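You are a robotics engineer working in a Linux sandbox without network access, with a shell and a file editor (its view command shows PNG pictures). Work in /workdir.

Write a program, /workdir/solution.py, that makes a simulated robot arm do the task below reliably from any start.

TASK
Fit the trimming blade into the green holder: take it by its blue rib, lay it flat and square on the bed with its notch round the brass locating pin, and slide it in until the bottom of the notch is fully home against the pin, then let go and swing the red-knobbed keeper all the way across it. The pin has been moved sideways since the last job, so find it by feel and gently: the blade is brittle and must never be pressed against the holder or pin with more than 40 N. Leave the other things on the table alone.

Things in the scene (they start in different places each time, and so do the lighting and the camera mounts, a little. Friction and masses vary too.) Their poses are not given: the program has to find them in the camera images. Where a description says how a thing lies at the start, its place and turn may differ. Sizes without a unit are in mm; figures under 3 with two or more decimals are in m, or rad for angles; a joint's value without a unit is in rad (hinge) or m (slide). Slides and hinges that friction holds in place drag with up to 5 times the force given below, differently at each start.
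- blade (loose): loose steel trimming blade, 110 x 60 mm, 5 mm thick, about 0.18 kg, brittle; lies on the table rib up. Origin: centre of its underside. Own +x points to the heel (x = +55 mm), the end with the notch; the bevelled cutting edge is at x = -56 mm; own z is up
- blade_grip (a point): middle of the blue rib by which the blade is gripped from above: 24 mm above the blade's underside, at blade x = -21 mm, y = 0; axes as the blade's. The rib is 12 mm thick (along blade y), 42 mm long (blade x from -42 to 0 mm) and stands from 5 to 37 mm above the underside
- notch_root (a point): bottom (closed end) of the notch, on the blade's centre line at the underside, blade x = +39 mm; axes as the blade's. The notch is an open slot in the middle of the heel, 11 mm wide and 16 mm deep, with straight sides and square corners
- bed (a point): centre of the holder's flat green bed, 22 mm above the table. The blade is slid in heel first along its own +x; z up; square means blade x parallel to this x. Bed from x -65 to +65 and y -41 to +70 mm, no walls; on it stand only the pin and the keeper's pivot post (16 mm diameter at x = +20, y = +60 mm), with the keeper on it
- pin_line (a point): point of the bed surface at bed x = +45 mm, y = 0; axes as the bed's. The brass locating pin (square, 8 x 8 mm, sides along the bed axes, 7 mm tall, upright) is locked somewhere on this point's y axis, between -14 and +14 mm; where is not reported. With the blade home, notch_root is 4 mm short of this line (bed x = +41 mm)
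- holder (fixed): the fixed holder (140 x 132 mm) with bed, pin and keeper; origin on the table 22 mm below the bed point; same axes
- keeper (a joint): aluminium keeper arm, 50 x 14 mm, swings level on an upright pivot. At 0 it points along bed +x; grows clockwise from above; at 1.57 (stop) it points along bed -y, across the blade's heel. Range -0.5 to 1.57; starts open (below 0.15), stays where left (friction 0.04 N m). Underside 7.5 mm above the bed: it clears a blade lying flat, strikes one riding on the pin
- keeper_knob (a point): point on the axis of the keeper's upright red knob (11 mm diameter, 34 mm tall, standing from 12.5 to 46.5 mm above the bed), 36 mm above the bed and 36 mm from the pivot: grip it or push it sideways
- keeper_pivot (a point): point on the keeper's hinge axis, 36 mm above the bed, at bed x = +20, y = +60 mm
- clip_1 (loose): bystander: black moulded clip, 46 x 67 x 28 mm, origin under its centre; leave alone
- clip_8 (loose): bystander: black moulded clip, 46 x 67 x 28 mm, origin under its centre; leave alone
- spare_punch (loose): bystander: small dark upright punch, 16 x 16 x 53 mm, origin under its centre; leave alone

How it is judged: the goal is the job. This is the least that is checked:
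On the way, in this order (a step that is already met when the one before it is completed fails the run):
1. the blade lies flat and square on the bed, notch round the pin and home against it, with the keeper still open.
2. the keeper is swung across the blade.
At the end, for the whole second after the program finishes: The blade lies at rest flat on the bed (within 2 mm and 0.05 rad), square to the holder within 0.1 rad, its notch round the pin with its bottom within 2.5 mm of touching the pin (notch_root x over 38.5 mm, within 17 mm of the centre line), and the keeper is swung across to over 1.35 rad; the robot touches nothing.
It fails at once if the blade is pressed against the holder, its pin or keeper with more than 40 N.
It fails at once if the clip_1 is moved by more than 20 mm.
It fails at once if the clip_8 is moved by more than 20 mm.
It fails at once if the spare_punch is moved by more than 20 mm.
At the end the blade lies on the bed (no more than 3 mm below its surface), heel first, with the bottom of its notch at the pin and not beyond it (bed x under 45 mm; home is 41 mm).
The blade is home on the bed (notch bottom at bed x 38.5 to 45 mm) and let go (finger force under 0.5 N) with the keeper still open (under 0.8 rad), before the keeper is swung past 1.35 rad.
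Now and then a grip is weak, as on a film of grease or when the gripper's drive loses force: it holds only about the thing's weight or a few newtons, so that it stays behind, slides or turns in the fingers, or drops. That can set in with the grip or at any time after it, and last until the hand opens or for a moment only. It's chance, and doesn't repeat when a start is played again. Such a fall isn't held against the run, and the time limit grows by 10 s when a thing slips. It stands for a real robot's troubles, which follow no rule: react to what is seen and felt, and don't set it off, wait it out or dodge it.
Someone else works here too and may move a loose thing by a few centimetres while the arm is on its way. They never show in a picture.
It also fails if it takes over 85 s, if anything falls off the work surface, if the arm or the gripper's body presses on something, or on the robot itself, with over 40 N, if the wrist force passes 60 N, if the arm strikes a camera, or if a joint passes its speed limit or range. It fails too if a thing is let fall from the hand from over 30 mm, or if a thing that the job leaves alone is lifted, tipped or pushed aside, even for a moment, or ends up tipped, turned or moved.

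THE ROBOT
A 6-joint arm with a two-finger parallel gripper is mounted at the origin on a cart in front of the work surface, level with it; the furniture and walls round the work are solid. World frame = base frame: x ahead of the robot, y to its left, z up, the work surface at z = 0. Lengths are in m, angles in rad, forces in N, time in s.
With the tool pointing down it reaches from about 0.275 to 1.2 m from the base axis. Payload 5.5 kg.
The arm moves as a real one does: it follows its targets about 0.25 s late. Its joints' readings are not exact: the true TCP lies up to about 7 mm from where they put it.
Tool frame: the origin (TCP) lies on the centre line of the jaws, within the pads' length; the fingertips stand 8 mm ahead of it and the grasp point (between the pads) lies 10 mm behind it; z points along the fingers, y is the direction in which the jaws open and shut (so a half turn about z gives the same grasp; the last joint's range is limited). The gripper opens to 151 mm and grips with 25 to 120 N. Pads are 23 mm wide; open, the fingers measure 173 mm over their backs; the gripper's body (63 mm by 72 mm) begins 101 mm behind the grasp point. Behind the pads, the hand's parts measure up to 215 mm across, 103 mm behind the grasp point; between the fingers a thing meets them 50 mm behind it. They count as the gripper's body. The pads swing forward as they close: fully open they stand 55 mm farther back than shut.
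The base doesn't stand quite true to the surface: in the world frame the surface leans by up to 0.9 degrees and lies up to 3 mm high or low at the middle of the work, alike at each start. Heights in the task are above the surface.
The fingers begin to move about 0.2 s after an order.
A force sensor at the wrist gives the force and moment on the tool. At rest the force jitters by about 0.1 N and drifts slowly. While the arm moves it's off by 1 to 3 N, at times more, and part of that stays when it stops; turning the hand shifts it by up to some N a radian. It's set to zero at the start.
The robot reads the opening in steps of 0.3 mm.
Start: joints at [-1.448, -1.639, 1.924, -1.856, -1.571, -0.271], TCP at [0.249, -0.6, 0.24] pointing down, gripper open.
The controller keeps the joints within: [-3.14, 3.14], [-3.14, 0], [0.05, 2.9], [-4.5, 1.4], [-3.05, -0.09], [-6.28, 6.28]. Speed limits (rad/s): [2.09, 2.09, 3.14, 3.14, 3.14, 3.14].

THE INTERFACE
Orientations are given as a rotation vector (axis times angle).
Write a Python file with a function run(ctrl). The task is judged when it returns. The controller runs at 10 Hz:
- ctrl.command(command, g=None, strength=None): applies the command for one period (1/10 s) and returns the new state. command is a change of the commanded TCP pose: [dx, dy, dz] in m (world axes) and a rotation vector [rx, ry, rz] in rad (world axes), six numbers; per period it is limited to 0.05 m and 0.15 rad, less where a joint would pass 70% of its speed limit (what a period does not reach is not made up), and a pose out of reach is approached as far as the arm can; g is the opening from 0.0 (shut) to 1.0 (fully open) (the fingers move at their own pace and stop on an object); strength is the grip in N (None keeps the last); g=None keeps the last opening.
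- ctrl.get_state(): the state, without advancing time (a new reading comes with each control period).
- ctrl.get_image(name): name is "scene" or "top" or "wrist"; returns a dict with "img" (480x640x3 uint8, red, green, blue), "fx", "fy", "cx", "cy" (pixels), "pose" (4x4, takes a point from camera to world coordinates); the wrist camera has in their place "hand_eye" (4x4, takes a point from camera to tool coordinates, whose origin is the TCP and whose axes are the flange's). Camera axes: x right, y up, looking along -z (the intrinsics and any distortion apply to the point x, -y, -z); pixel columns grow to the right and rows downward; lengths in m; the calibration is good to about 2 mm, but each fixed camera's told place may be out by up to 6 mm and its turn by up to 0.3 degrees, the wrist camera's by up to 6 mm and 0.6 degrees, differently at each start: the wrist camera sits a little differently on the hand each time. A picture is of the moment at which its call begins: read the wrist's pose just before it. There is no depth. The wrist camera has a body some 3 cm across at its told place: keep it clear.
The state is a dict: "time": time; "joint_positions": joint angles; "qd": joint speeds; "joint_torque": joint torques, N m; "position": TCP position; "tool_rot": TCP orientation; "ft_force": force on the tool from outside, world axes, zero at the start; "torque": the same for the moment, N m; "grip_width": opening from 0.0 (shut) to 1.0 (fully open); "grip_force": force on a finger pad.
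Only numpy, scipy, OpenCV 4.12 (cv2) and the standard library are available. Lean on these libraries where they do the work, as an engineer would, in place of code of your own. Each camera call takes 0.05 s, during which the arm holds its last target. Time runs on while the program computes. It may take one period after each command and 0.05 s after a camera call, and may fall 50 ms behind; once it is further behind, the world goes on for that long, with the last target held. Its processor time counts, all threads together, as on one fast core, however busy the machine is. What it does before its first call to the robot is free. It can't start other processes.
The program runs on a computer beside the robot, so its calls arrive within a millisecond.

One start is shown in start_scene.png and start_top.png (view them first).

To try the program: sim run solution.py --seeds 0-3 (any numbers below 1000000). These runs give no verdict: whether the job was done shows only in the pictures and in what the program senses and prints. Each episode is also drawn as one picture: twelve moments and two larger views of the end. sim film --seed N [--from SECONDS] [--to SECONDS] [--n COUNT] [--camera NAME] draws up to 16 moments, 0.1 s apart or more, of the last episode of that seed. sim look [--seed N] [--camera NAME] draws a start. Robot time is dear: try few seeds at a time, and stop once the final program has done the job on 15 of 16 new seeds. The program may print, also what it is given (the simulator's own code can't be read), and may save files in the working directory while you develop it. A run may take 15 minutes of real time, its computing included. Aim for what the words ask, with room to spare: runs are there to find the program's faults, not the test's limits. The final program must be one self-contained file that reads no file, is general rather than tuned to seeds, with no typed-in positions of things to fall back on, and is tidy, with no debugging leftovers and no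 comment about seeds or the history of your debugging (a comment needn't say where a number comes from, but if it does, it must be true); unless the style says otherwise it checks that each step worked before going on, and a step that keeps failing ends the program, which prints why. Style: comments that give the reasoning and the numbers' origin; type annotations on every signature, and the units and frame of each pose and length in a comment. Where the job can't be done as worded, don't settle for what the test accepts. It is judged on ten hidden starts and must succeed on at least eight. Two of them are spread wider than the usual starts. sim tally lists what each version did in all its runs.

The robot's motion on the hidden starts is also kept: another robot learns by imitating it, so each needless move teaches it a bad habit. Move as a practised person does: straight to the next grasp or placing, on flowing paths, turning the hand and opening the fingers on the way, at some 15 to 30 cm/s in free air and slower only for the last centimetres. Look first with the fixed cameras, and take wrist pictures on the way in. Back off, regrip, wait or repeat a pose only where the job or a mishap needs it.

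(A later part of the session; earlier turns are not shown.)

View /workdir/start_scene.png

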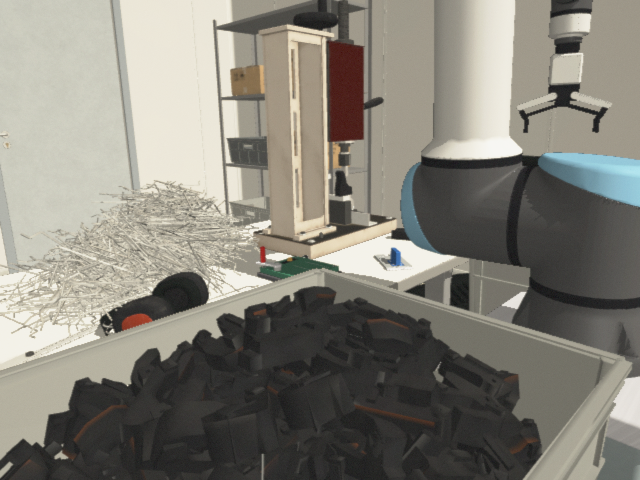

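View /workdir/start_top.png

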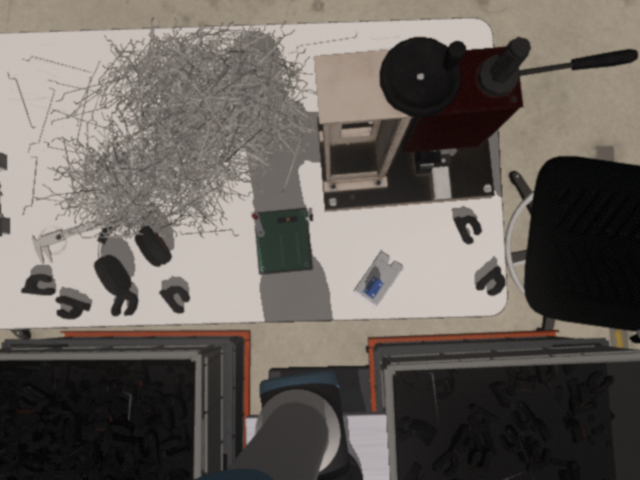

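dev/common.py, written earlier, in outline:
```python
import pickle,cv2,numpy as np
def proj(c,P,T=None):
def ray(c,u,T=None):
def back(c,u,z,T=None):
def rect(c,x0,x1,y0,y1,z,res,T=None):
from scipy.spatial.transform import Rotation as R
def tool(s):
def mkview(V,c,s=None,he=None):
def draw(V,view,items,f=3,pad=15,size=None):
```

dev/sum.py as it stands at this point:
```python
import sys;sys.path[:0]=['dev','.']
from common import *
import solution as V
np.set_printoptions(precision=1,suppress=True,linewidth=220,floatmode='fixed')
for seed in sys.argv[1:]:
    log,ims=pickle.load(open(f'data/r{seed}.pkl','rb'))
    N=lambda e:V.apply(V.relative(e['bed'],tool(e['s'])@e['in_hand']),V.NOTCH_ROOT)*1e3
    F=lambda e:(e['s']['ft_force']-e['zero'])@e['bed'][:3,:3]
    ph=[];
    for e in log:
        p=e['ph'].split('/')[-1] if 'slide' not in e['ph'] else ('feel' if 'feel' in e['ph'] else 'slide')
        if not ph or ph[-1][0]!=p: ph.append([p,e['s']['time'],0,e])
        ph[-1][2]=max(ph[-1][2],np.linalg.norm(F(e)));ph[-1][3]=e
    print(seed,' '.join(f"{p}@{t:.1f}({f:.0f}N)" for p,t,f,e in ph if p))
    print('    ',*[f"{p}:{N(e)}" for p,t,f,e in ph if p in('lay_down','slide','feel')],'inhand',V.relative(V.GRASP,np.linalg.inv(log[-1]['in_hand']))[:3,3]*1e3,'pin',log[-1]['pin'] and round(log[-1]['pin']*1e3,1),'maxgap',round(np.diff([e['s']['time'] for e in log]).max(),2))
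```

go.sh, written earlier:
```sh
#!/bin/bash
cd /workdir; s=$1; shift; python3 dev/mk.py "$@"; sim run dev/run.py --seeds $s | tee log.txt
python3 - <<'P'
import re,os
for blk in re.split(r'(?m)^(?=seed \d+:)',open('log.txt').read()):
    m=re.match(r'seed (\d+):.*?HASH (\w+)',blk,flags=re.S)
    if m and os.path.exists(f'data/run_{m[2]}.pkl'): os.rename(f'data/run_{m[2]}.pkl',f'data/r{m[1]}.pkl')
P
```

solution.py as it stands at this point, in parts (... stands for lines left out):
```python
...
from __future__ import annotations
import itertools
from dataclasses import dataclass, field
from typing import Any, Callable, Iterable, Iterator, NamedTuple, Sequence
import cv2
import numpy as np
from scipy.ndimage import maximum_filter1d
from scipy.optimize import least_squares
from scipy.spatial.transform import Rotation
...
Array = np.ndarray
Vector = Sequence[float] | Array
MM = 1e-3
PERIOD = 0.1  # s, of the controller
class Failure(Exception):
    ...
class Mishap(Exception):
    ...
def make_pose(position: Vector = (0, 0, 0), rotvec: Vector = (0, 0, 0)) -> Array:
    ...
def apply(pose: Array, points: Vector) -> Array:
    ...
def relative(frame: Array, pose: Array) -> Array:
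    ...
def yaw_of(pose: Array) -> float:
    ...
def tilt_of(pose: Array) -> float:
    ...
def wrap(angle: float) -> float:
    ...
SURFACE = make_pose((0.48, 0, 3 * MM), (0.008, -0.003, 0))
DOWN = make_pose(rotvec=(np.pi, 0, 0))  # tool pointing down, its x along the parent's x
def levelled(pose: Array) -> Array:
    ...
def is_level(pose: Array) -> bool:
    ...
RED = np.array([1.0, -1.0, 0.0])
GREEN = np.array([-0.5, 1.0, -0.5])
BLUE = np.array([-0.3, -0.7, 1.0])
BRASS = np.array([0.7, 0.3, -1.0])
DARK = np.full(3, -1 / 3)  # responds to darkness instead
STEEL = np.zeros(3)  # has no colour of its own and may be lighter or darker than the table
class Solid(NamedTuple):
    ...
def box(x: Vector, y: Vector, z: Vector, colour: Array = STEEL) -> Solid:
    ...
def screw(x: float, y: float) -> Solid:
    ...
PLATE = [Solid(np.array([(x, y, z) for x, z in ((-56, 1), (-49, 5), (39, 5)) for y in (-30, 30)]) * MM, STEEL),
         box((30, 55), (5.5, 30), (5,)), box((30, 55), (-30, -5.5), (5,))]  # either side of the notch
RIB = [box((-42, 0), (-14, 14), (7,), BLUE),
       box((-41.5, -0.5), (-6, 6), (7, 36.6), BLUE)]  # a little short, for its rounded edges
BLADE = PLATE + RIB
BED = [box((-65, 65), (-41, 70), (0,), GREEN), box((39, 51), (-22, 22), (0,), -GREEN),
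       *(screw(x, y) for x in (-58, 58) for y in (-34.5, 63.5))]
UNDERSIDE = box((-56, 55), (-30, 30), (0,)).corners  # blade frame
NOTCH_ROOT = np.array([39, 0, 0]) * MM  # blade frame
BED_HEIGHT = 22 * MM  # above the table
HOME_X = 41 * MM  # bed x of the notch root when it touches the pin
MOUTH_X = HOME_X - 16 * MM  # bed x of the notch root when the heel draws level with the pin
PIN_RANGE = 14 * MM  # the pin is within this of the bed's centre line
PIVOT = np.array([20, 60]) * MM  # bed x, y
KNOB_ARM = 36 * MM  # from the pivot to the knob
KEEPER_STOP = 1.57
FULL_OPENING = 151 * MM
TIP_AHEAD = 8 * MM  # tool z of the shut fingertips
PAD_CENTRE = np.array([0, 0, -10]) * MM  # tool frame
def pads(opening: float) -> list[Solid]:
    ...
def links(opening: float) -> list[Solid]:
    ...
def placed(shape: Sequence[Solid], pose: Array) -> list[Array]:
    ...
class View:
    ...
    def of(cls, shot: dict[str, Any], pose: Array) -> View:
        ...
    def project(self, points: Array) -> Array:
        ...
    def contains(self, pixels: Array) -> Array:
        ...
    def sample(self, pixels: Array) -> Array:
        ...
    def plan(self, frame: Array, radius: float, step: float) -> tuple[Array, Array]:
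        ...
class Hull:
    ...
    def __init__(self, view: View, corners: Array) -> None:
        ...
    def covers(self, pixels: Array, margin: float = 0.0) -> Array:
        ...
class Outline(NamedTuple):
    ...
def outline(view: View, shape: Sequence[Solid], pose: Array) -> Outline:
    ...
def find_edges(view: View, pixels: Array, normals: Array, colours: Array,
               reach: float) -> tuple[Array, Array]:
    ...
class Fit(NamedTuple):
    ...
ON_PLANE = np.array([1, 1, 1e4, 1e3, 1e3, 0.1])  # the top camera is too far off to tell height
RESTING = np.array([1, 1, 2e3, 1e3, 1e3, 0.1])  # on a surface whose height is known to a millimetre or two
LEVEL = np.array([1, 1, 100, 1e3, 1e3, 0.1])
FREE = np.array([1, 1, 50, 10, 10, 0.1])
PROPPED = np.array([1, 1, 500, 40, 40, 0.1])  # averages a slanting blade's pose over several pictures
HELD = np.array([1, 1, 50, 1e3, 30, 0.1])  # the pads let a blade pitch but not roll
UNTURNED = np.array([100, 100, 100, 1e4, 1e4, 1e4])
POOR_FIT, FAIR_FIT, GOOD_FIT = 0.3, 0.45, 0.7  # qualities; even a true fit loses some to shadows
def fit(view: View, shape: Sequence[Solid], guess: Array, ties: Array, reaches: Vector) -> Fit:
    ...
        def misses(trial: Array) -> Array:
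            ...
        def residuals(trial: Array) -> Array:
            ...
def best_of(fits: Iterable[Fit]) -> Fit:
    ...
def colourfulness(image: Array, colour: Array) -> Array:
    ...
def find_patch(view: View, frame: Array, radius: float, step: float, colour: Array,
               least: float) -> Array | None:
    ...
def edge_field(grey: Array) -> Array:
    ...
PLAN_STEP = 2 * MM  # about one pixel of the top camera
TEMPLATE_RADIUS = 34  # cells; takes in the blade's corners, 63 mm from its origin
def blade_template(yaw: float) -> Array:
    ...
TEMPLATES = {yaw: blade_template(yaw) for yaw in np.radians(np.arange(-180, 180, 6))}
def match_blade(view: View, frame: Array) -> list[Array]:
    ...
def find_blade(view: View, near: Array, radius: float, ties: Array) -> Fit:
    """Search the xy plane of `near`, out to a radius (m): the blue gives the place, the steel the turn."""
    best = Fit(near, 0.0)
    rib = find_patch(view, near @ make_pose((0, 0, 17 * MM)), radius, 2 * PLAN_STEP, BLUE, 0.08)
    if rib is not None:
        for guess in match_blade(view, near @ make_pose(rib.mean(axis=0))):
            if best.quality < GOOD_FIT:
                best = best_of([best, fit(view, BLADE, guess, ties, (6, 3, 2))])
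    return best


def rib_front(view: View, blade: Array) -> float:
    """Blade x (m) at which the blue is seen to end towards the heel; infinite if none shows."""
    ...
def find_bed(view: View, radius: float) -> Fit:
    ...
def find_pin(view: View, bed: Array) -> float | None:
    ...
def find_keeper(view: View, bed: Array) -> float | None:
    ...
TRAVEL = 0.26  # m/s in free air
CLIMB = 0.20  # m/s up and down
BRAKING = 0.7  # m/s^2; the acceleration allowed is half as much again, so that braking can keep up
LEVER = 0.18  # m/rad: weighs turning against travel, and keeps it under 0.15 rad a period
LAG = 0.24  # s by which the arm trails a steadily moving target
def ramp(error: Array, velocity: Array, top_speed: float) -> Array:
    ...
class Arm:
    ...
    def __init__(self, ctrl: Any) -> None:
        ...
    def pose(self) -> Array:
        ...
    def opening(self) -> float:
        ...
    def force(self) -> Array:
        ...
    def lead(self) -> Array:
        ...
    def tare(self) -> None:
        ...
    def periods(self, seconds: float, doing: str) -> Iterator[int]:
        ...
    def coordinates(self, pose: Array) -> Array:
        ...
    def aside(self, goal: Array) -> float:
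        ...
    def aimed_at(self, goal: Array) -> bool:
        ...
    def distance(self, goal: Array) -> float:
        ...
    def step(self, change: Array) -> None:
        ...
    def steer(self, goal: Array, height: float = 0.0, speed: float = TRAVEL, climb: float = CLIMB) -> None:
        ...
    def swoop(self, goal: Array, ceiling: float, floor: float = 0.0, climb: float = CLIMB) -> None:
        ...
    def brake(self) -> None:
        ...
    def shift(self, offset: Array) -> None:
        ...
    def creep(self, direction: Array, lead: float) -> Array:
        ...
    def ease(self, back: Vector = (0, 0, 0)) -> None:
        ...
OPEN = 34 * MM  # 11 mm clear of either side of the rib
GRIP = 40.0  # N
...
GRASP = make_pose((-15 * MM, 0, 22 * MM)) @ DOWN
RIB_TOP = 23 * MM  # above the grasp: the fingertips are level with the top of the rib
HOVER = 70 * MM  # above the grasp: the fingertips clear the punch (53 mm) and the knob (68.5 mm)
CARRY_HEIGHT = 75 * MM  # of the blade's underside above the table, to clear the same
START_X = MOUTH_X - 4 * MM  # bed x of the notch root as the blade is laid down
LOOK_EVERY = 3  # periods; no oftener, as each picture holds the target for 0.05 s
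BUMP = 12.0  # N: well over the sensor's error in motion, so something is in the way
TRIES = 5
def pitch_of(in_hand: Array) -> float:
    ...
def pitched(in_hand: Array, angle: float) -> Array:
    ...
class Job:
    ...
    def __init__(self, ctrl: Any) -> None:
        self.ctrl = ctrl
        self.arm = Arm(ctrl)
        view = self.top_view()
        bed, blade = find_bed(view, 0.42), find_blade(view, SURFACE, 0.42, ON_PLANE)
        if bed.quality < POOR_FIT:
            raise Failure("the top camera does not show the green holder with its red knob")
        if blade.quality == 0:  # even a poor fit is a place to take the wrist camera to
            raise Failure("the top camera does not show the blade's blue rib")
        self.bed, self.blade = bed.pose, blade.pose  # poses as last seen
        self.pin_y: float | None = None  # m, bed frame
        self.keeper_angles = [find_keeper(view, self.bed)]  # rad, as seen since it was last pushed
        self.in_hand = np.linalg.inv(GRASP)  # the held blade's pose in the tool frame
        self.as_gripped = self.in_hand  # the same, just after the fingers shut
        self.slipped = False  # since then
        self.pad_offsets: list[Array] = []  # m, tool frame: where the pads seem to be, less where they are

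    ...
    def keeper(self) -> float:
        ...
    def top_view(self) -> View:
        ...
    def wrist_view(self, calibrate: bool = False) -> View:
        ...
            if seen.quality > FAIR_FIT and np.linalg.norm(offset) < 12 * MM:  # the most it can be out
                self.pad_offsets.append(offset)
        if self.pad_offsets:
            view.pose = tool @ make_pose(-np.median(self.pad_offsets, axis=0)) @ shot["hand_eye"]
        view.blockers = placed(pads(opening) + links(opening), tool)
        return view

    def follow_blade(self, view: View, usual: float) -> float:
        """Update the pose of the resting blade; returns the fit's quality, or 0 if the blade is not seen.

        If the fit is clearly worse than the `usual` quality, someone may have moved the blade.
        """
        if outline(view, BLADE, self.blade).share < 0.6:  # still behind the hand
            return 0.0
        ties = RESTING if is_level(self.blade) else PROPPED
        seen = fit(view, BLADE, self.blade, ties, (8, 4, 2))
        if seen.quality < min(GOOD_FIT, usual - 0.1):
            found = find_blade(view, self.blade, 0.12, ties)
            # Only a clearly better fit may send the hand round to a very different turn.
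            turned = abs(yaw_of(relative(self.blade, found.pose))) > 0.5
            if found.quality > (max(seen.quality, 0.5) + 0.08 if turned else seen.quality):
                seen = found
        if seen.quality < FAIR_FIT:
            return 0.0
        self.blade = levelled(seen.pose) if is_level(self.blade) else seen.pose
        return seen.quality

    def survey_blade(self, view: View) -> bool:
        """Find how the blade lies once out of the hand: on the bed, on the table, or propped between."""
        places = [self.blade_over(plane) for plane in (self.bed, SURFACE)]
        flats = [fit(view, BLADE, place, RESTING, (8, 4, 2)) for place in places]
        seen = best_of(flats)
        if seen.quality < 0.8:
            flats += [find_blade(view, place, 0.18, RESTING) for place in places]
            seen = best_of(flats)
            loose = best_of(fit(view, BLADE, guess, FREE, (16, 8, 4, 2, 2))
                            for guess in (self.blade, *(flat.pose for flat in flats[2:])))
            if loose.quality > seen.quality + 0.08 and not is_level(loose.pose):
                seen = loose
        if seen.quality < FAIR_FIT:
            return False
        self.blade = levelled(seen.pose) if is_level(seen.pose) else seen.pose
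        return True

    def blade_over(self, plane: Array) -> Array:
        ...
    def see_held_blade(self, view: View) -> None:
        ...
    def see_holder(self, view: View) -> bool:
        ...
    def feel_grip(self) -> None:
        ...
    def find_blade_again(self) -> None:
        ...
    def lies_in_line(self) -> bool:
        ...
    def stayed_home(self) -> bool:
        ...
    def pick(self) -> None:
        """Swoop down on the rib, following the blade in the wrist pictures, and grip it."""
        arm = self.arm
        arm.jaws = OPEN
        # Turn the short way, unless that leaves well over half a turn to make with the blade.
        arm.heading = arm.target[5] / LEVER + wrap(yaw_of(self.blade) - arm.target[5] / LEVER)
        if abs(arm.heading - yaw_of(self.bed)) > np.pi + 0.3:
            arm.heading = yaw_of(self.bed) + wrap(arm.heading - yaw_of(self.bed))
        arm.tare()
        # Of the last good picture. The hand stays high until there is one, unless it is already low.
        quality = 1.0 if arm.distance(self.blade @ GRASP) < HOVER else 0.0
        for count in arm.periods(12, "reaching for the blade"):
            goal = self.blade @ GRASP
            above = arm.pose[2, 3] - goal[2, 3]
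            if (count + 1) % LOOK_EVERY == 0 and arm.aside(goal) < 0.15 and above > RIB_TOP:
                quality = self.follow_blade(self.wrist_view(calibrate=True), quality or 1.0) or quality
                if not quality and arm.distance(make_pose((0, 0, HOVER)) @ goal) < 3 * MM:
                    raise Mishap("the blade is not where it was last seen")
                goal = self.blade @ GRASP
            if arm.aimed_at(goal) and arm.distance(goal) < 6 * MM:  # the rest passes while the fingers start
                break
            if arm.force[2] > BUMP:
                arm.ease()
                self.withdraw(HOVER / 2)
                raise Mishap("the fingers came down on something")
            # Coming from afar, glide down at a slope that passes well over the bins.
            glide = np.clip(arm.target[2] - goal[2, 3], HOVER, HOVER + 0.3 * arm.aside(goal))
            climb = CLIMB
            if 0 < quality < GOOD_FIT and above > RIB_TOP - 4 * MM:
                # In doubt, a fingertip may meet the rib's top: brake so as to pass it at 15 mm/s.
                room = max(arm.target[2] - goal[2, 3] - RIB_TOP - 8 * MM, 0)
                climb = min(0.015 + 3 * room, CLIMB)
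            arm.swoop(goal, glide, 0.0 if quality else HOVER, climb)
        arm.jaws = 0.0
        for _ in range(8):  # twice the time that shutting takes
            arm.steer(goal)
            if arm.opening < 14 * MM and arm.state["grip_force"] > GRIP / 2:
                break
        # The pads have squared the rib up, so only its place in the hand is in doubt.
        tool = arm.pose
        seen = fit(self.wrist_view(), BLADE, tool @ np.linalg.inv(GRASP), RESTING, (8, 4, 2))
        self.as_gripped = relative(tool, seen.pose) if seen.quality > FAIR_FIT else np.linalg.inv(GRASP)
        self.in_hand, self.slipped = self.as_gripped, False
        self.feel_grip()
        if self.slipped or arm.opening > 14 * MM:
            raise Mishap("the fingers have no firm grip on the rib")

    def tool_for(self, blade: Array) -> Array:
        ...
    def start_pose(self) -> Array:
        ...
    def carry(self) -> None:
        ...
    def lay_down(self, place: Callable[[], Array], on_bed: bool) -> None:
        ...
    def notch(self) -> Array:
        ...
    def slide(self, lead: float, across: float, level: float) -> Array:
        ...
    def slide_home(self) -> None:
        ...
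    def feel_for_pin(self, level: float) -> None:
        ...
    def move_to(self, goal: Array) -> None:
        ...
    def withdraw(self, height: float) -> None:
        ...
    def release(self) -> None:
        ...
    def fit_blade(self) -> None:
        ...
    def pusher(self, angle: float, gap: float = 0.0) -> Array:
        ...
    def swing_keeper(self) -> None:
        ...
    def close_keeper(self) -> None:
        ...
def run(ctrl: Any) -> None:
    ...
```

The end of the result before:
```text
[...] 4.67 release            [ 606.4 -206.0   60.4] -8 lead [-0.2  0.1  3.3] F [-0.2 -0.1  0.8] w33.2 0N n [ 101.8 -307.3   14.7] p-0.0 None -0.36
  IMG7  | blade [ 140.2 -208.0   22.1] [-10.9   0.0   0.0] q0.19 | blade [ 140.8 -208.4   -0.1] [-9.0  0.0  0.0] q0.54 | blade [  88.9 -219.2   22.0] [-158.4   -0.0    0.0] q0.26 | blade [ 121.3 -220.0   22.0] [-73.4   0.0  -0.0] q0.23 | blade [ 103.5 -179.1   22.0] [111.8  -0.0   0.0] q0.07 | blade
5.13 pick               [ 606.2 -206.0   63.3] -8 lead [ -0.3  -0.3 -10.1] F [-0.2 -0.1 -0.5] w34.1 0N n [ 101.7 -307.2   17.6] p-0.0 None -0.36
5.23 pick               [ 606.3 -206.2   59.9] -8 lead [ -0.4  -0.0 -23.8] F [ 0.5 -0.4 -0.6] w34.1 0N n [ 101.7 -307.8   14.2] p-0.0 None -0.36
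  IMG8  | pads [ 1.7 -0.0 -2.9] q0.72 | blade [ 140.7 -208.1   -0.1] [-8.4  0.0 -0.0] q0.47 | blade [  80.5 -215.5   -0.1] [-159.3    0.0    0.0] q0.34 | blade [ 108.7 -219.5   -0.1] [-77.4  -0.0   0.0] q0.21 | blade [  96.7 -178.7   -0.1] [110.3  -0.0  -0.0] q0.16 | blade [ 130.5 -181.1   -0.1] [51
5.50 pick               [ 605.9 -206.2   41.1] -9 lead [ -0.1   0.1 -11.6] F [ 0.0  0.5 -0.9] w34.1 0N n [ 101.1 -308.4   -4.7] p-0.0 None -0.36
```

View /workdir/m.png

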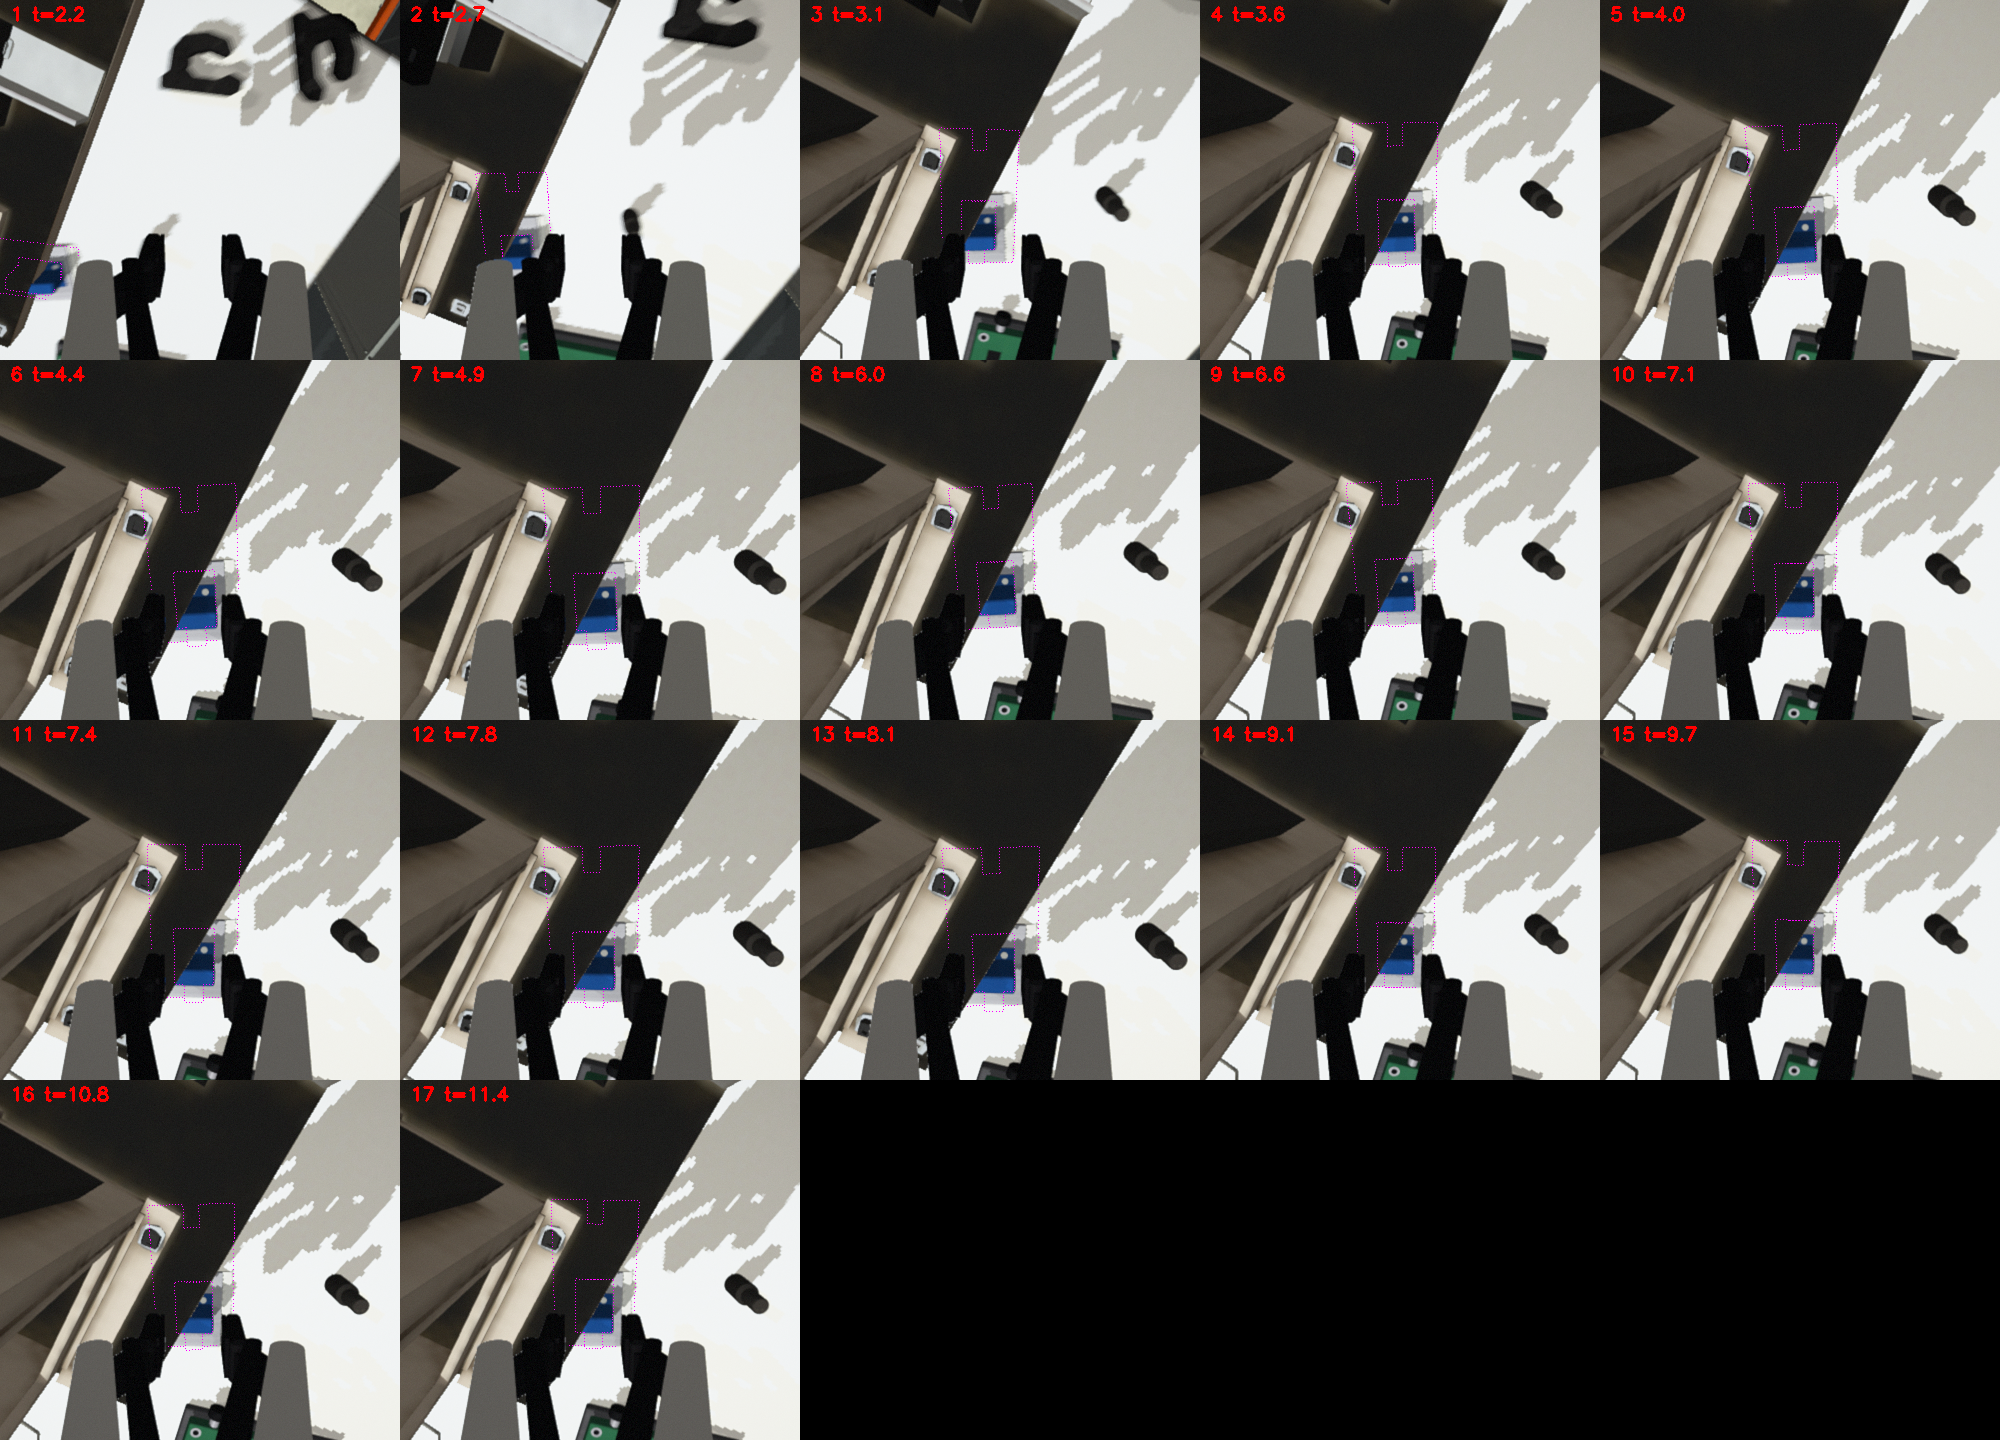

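```bash
cd /workdir && cat > dev/q.py <<'E'
import sys,time;sys.path[:0]=['dev','.']
from common import *
import solution as V
np.set_printoptions(precision=1,suppress=True,linewidth=220,floatmode='fixed')
log,ims=pickle.load(open('data/r60.pkl','rb'))
def d(f):
    l=V.relative(V.SURFACE,f.pose);return f"{l[:2,3]*1e3} {np.degrees(V.yaw_of(l)):.0f} q{f.quality:.2f}"
for i,im in enumerate(ims):
    fs=[f for f in im['fits'] if f[0]=='blade' and abs(V.relative(V.SURFACE,f[1])[2,3])<.005]
    if not fs: continue
    k,p,q,vp,bl,re=max(fs,key=lambda f:f[2])
    v=V.View.of(im['c'],vp);v.blockers=bl
    ties=V.RESTING if i else V.ON_PLANE
    true=V.SURFACE@V.make_pose((.1412,-.0913,0),(0,0,np.radians(30)))
    c=np.array([-.021,0,0])
    t=time.process_time()
    alt=[V.fit(v,V.BLADE,p@V.make_pose(c,(0,0,a))@V.make_pose(-c),ties,(16,8,4,2)) for a in (np.pi/2,-np.pi/2)]
    t=time.process_time()-t
    print(i,d(V.Fit(p,q)),'| true',d(V.fit(v,V.BLADE,true,ties,(4,2))),'| alt',*[d(a) for a in alt],f'{t:.2f}')
E
python3 dev/q.py
```

```text
0 [ 131.1 -126.9] -60 q0.65 | true [140.0 -90.9] 31 q0.62 | alt [142.7 -87.3] 34 q0.61 [ 108.2 -110.8] -146 q0.42 0.02
1 [145.7 -97.1] 19 q0.46 | true [141.5 -92.1] 31 q0.48 | alt [106.1 -80.8] 116 q0.27 [ 136.0 -120.1] -63 q0.33 0.04
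2 [ 123.4 -118.0] -60 q0.29 | true [142.8 -91.3] 29 q0.38 | alt [136.4 -90.4] 35 q0.35 [ 103.9 -119.9] -111 q0.11 0.03
3 [ 129.1 -127.3] -62 q0.51 | true [141.3 -91.5] 30 q0.60 | alt [142.5 -93.8] 26 q0.48 [ 105.3 -112.8] -148 q0.48 0.03
4 [ 128.1 -127.4] -60 q0.42 | true [140.7 -92.2] 31 q0.67 | alt [142.1 -94.7] 24 q0.48 [ 104.5 -113.8] -149 q0.43 0.03
5 [ 128.5 -126.8] -59 q0.40 | true [140.6 -92.1] 31 q0.65 | alt [141.8 -93.8] 27 q0.58 [ 104.5 -113.8] -149 q0.51 0.03
6 [ 128.9 -126.6] -58 q0.41 | true [140.5 -91.9] 31 q0.62 | alt [141.7 -93.7] 27 q0.55 [ 104.5 -113.4] -150 q0.52 0.03
7 [ 128.3 -127.0] -60 q0.35 | true [140.6 -92.0] 31 q0.62 | alt [136.3 -96.7] 27 q0.35 [ 101.4 -115.8] -149 q0.36 0.03
8 [ 130.1 -126.7] -57 q0.45 | true [141.1 -92.2] 31 q0.68 | alt [141.7 -93.0] 29 q0.62 [ 105.3 -114.2] -148 q0.53 0.03
9 [ 130.4 -127.3] -57 q0.48 | true [141.1 -92.2] 32 q0.63 | alt [143.0 -95.0] 26 q0.53 [ 105.5 -114.4] -148 q0.48 0.03
10 [ 130.2 -127.0] -56 q0.43 | true [141.8 -92.8] 31 q0.66 | alt [142.5 -93.9] 28 q0.66 [ 105.8 -114.5] -149 q0.48 0.03
11 [ 130.3 -127.3] -57 q0.41 | true [141.6 -92.5] 31 q0.60 | alt [142.8 -94.1] 28 q0.60 [ 105.8 -113.9] -151 q0.45 0.04
12 [ 130.3 -126.6] -56 q0.41 | true [141.8 -92.7] 31 q0.62 | alt [142.3 -93.4] 29 q0.53 [ 105.7 -113.9] -150 q0.46 0.04
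13 [ 130.4 -126.3] -56 q0.41 | true [141.8 -92.7] 31 q0.63 | alt [136.2 -97.1] 29 q0.45 [ 105.8 -114.2] -150 q0.48 0.04
14 [ 131.4 -127.5] -57 q0.49 | true [142.7 -93.1] 31 q0.61 | alt [143.8 -94.2] 28 q0.61 [ 107.1 -115.3] -147 q0.50 0.03
15 [ 131.6 -128.6] -58 q0.46 | true [142.8 -93.3] 32 q0.61 | alt [144.1 -94.8] 28 q0.60 [ 107.4 -115.4] -149 q0.43 0.03
16 [ 132.1 -126.6] -56 q0.51 | true [142.2 -90.7] 30 q0.38 | alt [144.0 -94.1] 29 q0.51 [ 106.9 -114.5] -148 q0.38 0.03
17 [ 133.7 -129.4] -57 q0.40 | true [141.7 -89.7] 29 q0.37 | alt [146.0 -96.0] 28 q0.56 [ 109.1 -116.9] -148 q0.44 0.03
```

```bash
cd /workdir && python3 - <<'E'
t=open('solution.py').read()
def rep(a,b):
    global t
    assert t.count(a)==1,a
    t=t.replace(a,b)
rep('''                best = best_of([best, fit(view, BLADE, guess, ties, (6, 3, 2))])
    return best
''','''                best = best_of([best, fit(view, BLADE, guess, ties, (6, 3, 2))])
        if best.quality < GOOD_FIT:  # where only a corner shows, it fits a quarter turn off as well
            turns = [make_pose(RIB_MIDDLE, (0, 0, turn)) @ make_pose(-RIB_MIDDLE) for turn in (-1.57, 1.57)]
            best = best_of([best, *(fit(view, BLADE, best.pose @ turn, ties, (16, 8, 4, 2, 2)) for turn in turns)])
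    return best
''')
rep('''NOTCH_ROOT = np''','''RIB_MIDDLE = np.array([-21, 0, 0]) * MM  # blade frame, on the underside
NOTCH_ROOT = np''')
a=t.index("    def follow_blade(");b=t.index("    def survey_blade(")
t=t[:a]+'''    def follow_blade(self, view: View) -> None:
        """Update the pose of the resting blade; if it fits clearly worse than before, it may have been moved."""
        if outline(view, BLADE, self.blade).share < 0.6:  # still behind the hand
            return
        ties = RESTING if is_level(self.blade) else PROPPED
        seen = fit(view, BLADE, self.blade, ties, (8, 4, 2))
        if seen.quality < min(GOOD_FIT, (self.sureness or 1.0) - 0.1):
            found = find_blade(view, self.blade, 0.12, ties)
            # Only a clearly better fit may send the hand round to a very different turn.
            turned = abs(yaw_of(relative(self.blade, found.pose))) > 0.5
            if found.quality > (max(seen.quality, 0.5) + 0.08 if turned else seen.quality):
                seen = found
        if seen.quality > FAIR_FIT:
            self.blade = levelled(seen.pose) if is_level(self.blade) else seen.pose
            self.sureness = seen.quality

'''+t[b:]
rep('''        self.blade = levelled(seen.pose) if is_level(seen.pose) else seen.pose
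        return True
''','''        self.blade = levelled(seen.pose) if is_level(seen.pose) else seen.pose
        self.sureness = seen.quality
        return True
''')
rep('''        self.pin_y: float | None = None''','''        self.sureness = 0.0  # quality of the wrist camera's last accepted fit of the resting blade
        self.pin_y: float | None = None''')
rep('''        # Of the last good picture. The hand stays high until there is one, unless it is already low.
        quality = 1.0 if arm.distance(self.blade @ GRASP) < HOVER else 0.0
''','')
rep('''                quality = self.follow_blade(self.wrist_view(calibrate=True), quality or 1.0) or quality
                if not quality and''','''                self.follow_blade(self.wrist_view(calibrate=True))
                if not self.sureness and''')
rep("if 0 < quality < GOOD_FIT and above","if 0 < self.sureness < GOOD_FIT and above")
rep('''            arm.swoop(goal, glide, 0.0 if quality else HOVER, climb)''','''            arm.swoop(goal, glide, 0.0 if self.sureness else HOVER, climb)  # stays high until it has seen''')
open('solution.py','w').write(t)
E
mkdir -p dev/f
cat > dev/f/drop.py <<'E'

# fault: the fingers let go in mid-carry for a moment (program sees the true state)
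_F={'n':0,'done':False}
def HOOK(spy,ph,c,g,st):
    j=spy.job
    if 'lay_down' in ph and not _F['done'] and j.arm.aside(j.tool_for(j.start_pose()))<DIST:
        _F['n']+=1
        if _F['n']==1: print('FAULT at',round(j.arm.state['time'],1))
        if _F['n']>LEN: _F['done']=True
        return c,WIDTH/151,st
    if _F['n'] and 'lay_down' not in ph: _F['done']=True
    return c,g,st
E
printf '\nDIST=0.13;LEN=3;WIDTH=14\n' > dev/f/a.py
dev/go.sh 60 ; dev/go.sh 141,142 dev/f/drop.py dev/f/a.py; python3 dev/sum.py 60 141 142
```

```text
seed 60: ran (18.84 s, 0.49 s of it while the program computed)
  peaks (forces smoothed over 0.04 s; joint_speed as a share of its limit): {'wrist_N': 14.53, 'joint_speed': 0.38}
  printed:
    done: notch root at bed x = 41.2 mm, keeper at 1.58 rad
    HASH d45dfc bed [41.2 -4.5  0.7] yaw 0.002 pin -0.00285168986083499 off [ 5.3  3.7 -1.1] 5
seed 60 drawn, picture: /workdir/pics/film_168_60.png
1 run
seed 141: ran (20.39 s, 0.49 s of it while the program computed)
  peaks (forces smoothed over 0.04 s; joint_speed as a share of its limit): {'wrist_N': 17.03, 'joint_speed': 0.38}; upsets: ['blade was moved 33 mm at 1.8 s']
  printed:
    FAULT at 5.2
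    6.0 s: the blade is not between the fingers
    done: notch root at bed x = 41.5 mm, keeper at 1.57 rad
    HASH 679f91 bed [41.5  0.2  0.6] yaw 0.0 pin 0.0011517241379310347 off [-2.6  1.4 -6. ] 5
seed 142: ran (20.88 s, 0.93 s of it while the program computed)
  peaks (forces smoothed over 0.04 s; joint_speed as a share of its limit): {'wrist_N': 16.73, 'joint_speed': 0.38}
  printed:
    FAULT at 4.9
    5.7 s: the blade is not between the fingers
    done: notch root at bed x = 40.9 mm, keeper at 1.58 rad
    HASH 0f5495 bed [40.9 -5.   0.7] yaw -0.001 pin -0.004347121535181237 off [-3.9  1.4 -1.4] 5
seed 141 drawn, picture: /workdir/pics/film_170_141.png
seed 142 drawn, picture: /workdir/pics/film_170_142.png
2 run
60 pick@0.3(6N) carry@6.3(5N) lay_down@6.8(10N) slide@9.8(16N) release@12.4(11N) swing_keeper@12.8(10N) move_to@16.8(5N)
     lay_down:[21.3 -3.1  1.0] slide:[41.0 -3.3  0.8] inhand [ 1.6 -0.1 -3.6] pin -3.0 maxgap 0.32
141 pick@0.2(6N) carry@4.3(3N) lay_down@4.8(3N) release@6.1(2N) pick@6.9(8N) carry@8.6(5N) lay_down@9.0(9N) slide@11.2(19N) release@14.0(12N) swing_keeper@14.3(9N) move_to@18.3(5N)
     lay_down:[ 17.0 -63.8  40.2] lay_down:[21.3  1.0  0.5] slide:[40.9  1.1  0.8] inhand [ 0.1 -0.1 -2.7] pin 1.0 maxgap 0.46
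142 pick@0.3(8N) carry@4.6(3N) lay_down@5.0(4N) release@5.8(3N) pick@6.5(9N) carry@8.7(3N) lay_down@9.1(8N) slide@11.4(14N) release@14.2(10N) swing_keeper@14.5(11N) move_to@18.8(8N)
     lay_down:[ 20.7 -37.7  32.6] lay_down:[21.0 -4.2 -0.3] slide:[41.1 -4.9 -0.1] inhand [-0.1  0.0 -1.9] pin -4.4 maxgap 0.43
```

View /workdir/pics/film_170_141.png

```bash
cd /workdir && python3 dev/show.py 141 5 9.3 | cut -c1-520
```

View /workdir/m.png

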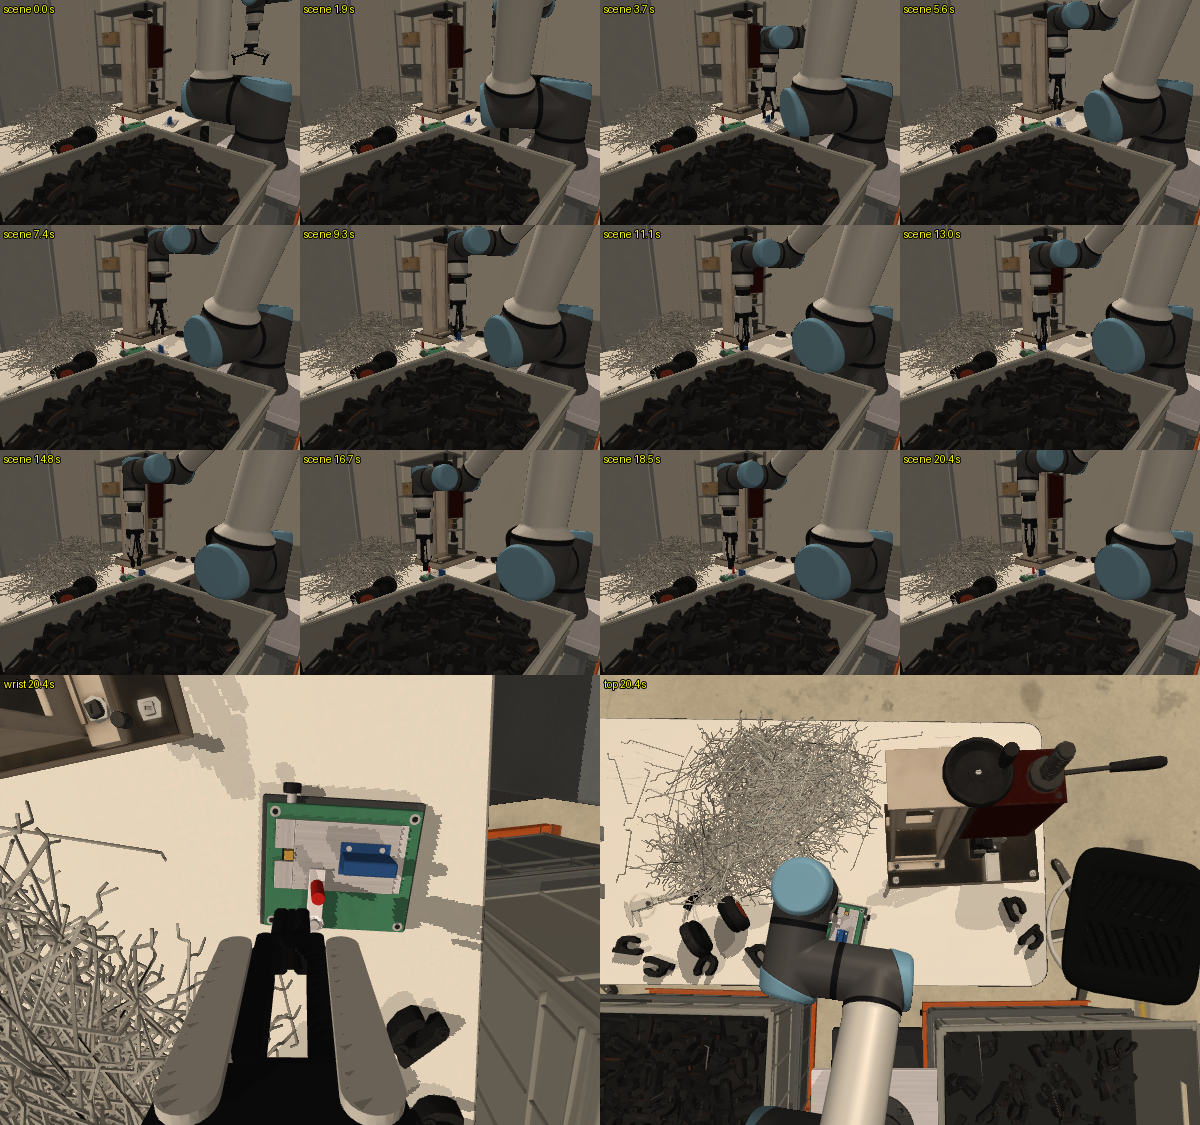

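```text
5.08 carry/lay_down     [470.0 -89.3  96.8] -61 lead [-5.3 37.5  4.5] F [-0.2  0.3 -0.5] w9.8 40N n [  52.7 -209.1   49.8] p0.0 None -0.04
5.18 carry/lay_down     [468.1 -74.1  99.1] -56 lead [-5.7 40.8  2.1] F [-1.7  0.5  1.3] w9.8 40N n [  51.3 -191.5   52.0] p0.0 None -0.04
  IMG8  | blade [ -3.1 -86.2  74.1] [-56.4  -0.0   0.0] q0.96
5.33 carry/lay_down     [465.0 -50.5 100.5] -49 lead [-5.0 35.8  0.7] F [-1.4  0.5  0.6] w9.8 40N n [  48.5 -163.8   53.3] p0.0 None -0.04
5.43 carry/lay_down     [463.2 -35.6 100.9] -44 lead [-5.5 39.4  0.3] F [-0.9  0.0 -0.0] w9.8 40N n [  46.4 -145.9   53.5] p0.0 None -0.04
5.53 carry/lay_down     [461.2 -19.4 101.1] -39 lead [-5.9 41.7  0.1] F [1.6 1.4 2.2] w14.0 0N n [  43.9 -126.2   53.6] p0.0 None -0.04
  IMG9  | blade [-14.4 -22.2  46.7] [-39.7  -0.4   0.0] q0.60 | blade [-19.6 -17.8  52.4] [-39.1  13.3   0.0] q0.48 | blade [-17.1 -20.6  65.7] [-39.2  28.0  -0.0] q0.39 | bed [ 5.1 78.3 23.9] [-11.2  -0.0   0.0] q0.20 | bed [11.0 82.3 21.0] [-11.0  -0.0  -0.0] q0.83
5.68 carry/lay_down     [458.1   4.4 101.4] -32 lead [-4.2 28.9  6.5] F [-0.8  2.2  0.6] w14.0 0N n [ 24.0 -98.2  26.1] p-0.4 None -0.05
5.78 carry/lay_down     [456.4  16.8 103.5] -28 lead [-2.9 20.1 11.0] F [0.7 0.8 1.8] w14.0 0N n [ 20.9 -83.5  28.1] p-0.4 None -0.05
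5.88 carry/lay_down     [455.1  25.9 107.6] -25 lead [-1.6 11.0 13.6] F [-0.0  0.8  1.3] w14.0 0N n [ 18.5 -72.7  32.2] p-0.4 None -0.05
  IMG10  | blade [-16.5  22.9  53.5] [-28.4  -0.5   0.0] q0.20 | blade [-40.4  35.8  36.0] [-33.7  14.1  -2.1] q0.23 | blade [-42.2  37.6  55.0] [-23.3  28.7   0.8] q0.19 | bed [10.8 82.4 20.6] [-11.1  -0.0  -0.0] q0.81
6.03 carry/lay_down     [454.2  33.3 115.3] -23 lead [ 0.7 12.2 12.5] F [-0.8  0.7  2.1] w0.0 0N n [ 17.0 -63.8  40.2] p-0.4 0.6 -0.07
6.13 release            [454.3  37.8 120.2] -22 lead [0.6 7.7 7.6] F [-0.2  0.3  1.0] w0.0 0N n [ 16.5 -58.5  45.1] p-0.4 0.6 -0.07
6.23 release            [454.7  41.3 123.9] -21 lead [0.2 4.2 3.9] F [-0.4  0.8  1.9] w0.0 0N n [ 16.3 -54.2  48.7] p-0.4 0.6 -0.07
6.33 release            [454.8  43.4 125.9] -20 lead [0.1 2.1 1.9] F [-0.4  1.3  1.9] w14.2 0N n [ 16.1 -51.8  50.7] p-0.4 0.6 -0.07
6.43 release            [454.9  44.5 126.9] -20 lead [0.1 1.0 0.9] F [-0.3  0.9  1.8] w30.5 0N n [ 16.0 -50.5  51.7] p-0.4 0.6 -0.07
  IMG11  | blade [-18.7  23.4  20.7] [-23.0   0.0  -0.0] q0.18 | blade [-22.3  28.2   0.0] [-29.3   0.0   0.0] q0.27 | blade [-13.2 -21.1  20.5] [-30.3  -0.0   0.0] q0.41 | blade [-49.6  -0.0  20.6] [150.3  -0.0  -0.0] q0.43 | blade [-24.5  14.6  20.7] [76.7 -0.0  0.0] q0.23 | blade [-42.7 -37.5  20.6] [-119.2    0.0    0.0] q0.23 | blade [-21.0  12.1  20.6] [62.1 -0.0 -0.0] q0.27 | blade [-47.5 -34.8  20.6] [-119.0    0.0    0.0] q0.25 | blade [-19.4 -23.4   0.2] [-29.1   0.0  -0.0] q0.85 | blade [-22.8  25.9  32.
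6.89 pick               [455.0  45.1 127.5] -20 lead [-1.2 -9.0 -9.8] F [0.1 1.0 0.2] w34.1 0N n [ 16.0 -49.8  52.3] p-0.4 0.6 -0.07
6.99 pick               [454.7  41.8 124.5] -20 lead [ -3.2 -24.5 -12.1] F [0.2 1.5 0.3] w34.1 0N n [ 16.3 -53.5  49.4] p-0.4 0.6 -0.07
  IMG12  | blade [-19.1 -23.7   0.4] [-29.1   0.0  -0.0] q0.89
7.14 pick               [453.1  28.8 117.7] -22 lead [ -3.6 -29.3 -11.2] F [ 0.9  0.2 -1.6] w34.1 0N n [ 16.9 -68.1  42.6] p-0.4 0.6 -0.07
7.24 pick               [451.9  17.4 113.1] -24 lead [ -3.7 -29.3 -12.6] F [ 2.0  0.6 -1.2] w34.1 0N n [ 17.7 -80.8  38.1] p-0.4 0.6 -0.07
7.34 pick               [450.7   5.3 107.6] -26 lead [ -3.0 -21.9 -23.5] F [-0.3  0.9  0.8] w34.1 0N n [ 18.4 -94.3  32.7] p-0.4 0.6 -0.07
  IMG13  | blade [-18.8 -24.3   0.8] [-29.2   0.0  -0.0] q0.94
7.49 pick               [449.2  -7.9  94.7] -28 lead [ -1.2  -9.2 -30.5] F [-0.4 -1.0  0.3] w34.1 0N n [  19.0 -109.2   19.9] p-0.4 0.6 -0.07
7.59 pick               [449.0 -12.7  82.9] -28 lead [ -1.0  -4.4 -38.7] F [ 0.2 -0.6  0.1] w34.1 0N n [  19.6 -114.5    8.2] p-0.4 0.6 -0.07
7.69 pick               [448.9 -15.2  67.5] -29 lead [ -0.9  -1.9 -36.4] F [-0.2 -1.5 -0.2] w34.1 0N n [  19.9 -117.4   -7.2] p-0.4 0.6 -0.07
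  IMG14  | blade [-18.5 -24.7   0.8] [-29.2   0.0   0.0] q0.94
7.84 pick               [448.5 -16.6  46.3] -29 lead [ -0.1  -1.0 -20.6] F [ 0.9  0.2 -1.0] w34.1 0N n [  19.5 -119.2  -28.5] p-0.4 0.6 -0.07
7.94 pick               [448.4 -17.1  37.0] -29 lead [ -0.0  -0.5 -11.4] F [ 0.1  0.6 -1.0] w34.1 0N n [  19.5 -119.8  -37.7] p-0.4 0.6 -0.07
8.04 pick               [448.3 -17.3  31.3] -29 lead [ 0.1 -0.3 -5.7] F [-0.5  0.3 -0.8] w34.1 0N n [  19.4 -120.1  -43.4] p-0.4 0.6 -0.07
8.14 pick               [448.3 -17.4  28.4] -29 lead [ 0.1 -0.1 -2.8] F [-0.4  0.0 -0.2] w34.1 0N n [  19.5 -120.3  -46.3] p-0.4 0.6 -0.07
8.24 pick               [448.3 -17.5  26.9] -29 lead [ 0.1 -0.1 -1.3] F [-0.1  0.1 -0.1] w34.1 0N n [  19.5 -120.4  -47.8] p-0.4 0.6 -0.07
8.34 pick               [448.3 -17.6  26.2] -29 lead [ 0.0 -0.0 -0.6] F [-0.1 -0.0 -0.5] w19.6 0N n [  19.5 -120.4  -48.5] p-0.4 0.6 -0.07
8.44 pick               [448.8 -17.8  26.3] -29 lead [-0.5  0.2 -0.7] F [-1.4  0.5  7.7] w9.8 40N n [  20.1 -120.6  -48.3] p-0.4 0.6 -0.07
  IMG15  | blade [-17.7 -25.5   1.1] [-29.1  -0.1   0.0] q0.98
8.59 carry              [448.8 -17.8  26.5] -29 lead [0.0 0.0 9.6] F [ 0.7 -0.6 -1.5] w9.8 40N n [  29.8 -123.4  -19.4] p0.0 0.6 -0.07
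8.69 carry              [448.1 -17.5  29.4] -29 lead [ 0.7 -0.3 26.7] F [-0.1 -0.3 -3.4] w9.8 40N n [  29.1 -123.2  -16.5] p0.0 0.6 -0.07
8.79 carry              [448.4 -17.6  38.8] -29 lead [ 0.4 -0.2 37.3] F [ 0.5 -0.6 -5.1] w9.8 40N n [  29.4 -123.2   -7.1] p0.0 0.6 -0.07
8.89 carry              [448.9 -17.8  53.1] -29 lead [-0.1  0.1 38.3] F [ 0.4  0.2 -3.3] w9.8 40N n [  30.0 -123.2    7.2] p0.0 0.6 -0.07
  IMG16  | blade [-17.7 -25.2  26.8] [-29.1   0.0   0.0] q0.99
9.04 carry/lay_down     [449.4 -17.7  74.9] -29 lead [ 0.2  9.2 25.7] F [0.8 0.1 1.9] w9.8 40N n [  30.4 -122.7   28.0] p0.0 0.6 -0.07
9.14 carry/lay_down     [449.6 -14.4  85.8] -29 lead [ 1.6 24.4 16.3] F [-1.0 -1.0  1.0] w9.8 40N n [  30.1 -118.8   39.0] p0.0 0.6 -0.07
  IMG17  | blade [-16.8 -21.3  59.3] [-28.5  -0.1   0.0] q0.96 | bed [11.0 82.3 20.6] [-11.1  -0.0  -0.0] q0.83
9.29 carry/lay_down     [450.7  -1.4  96.0] -26 lead [ 2.5 34.3  6.4] F [-0.9 -0.7  2.0] w9.8 40N n [  29.1 -103.7   48.8] p0.0 0.6 -0.07
```

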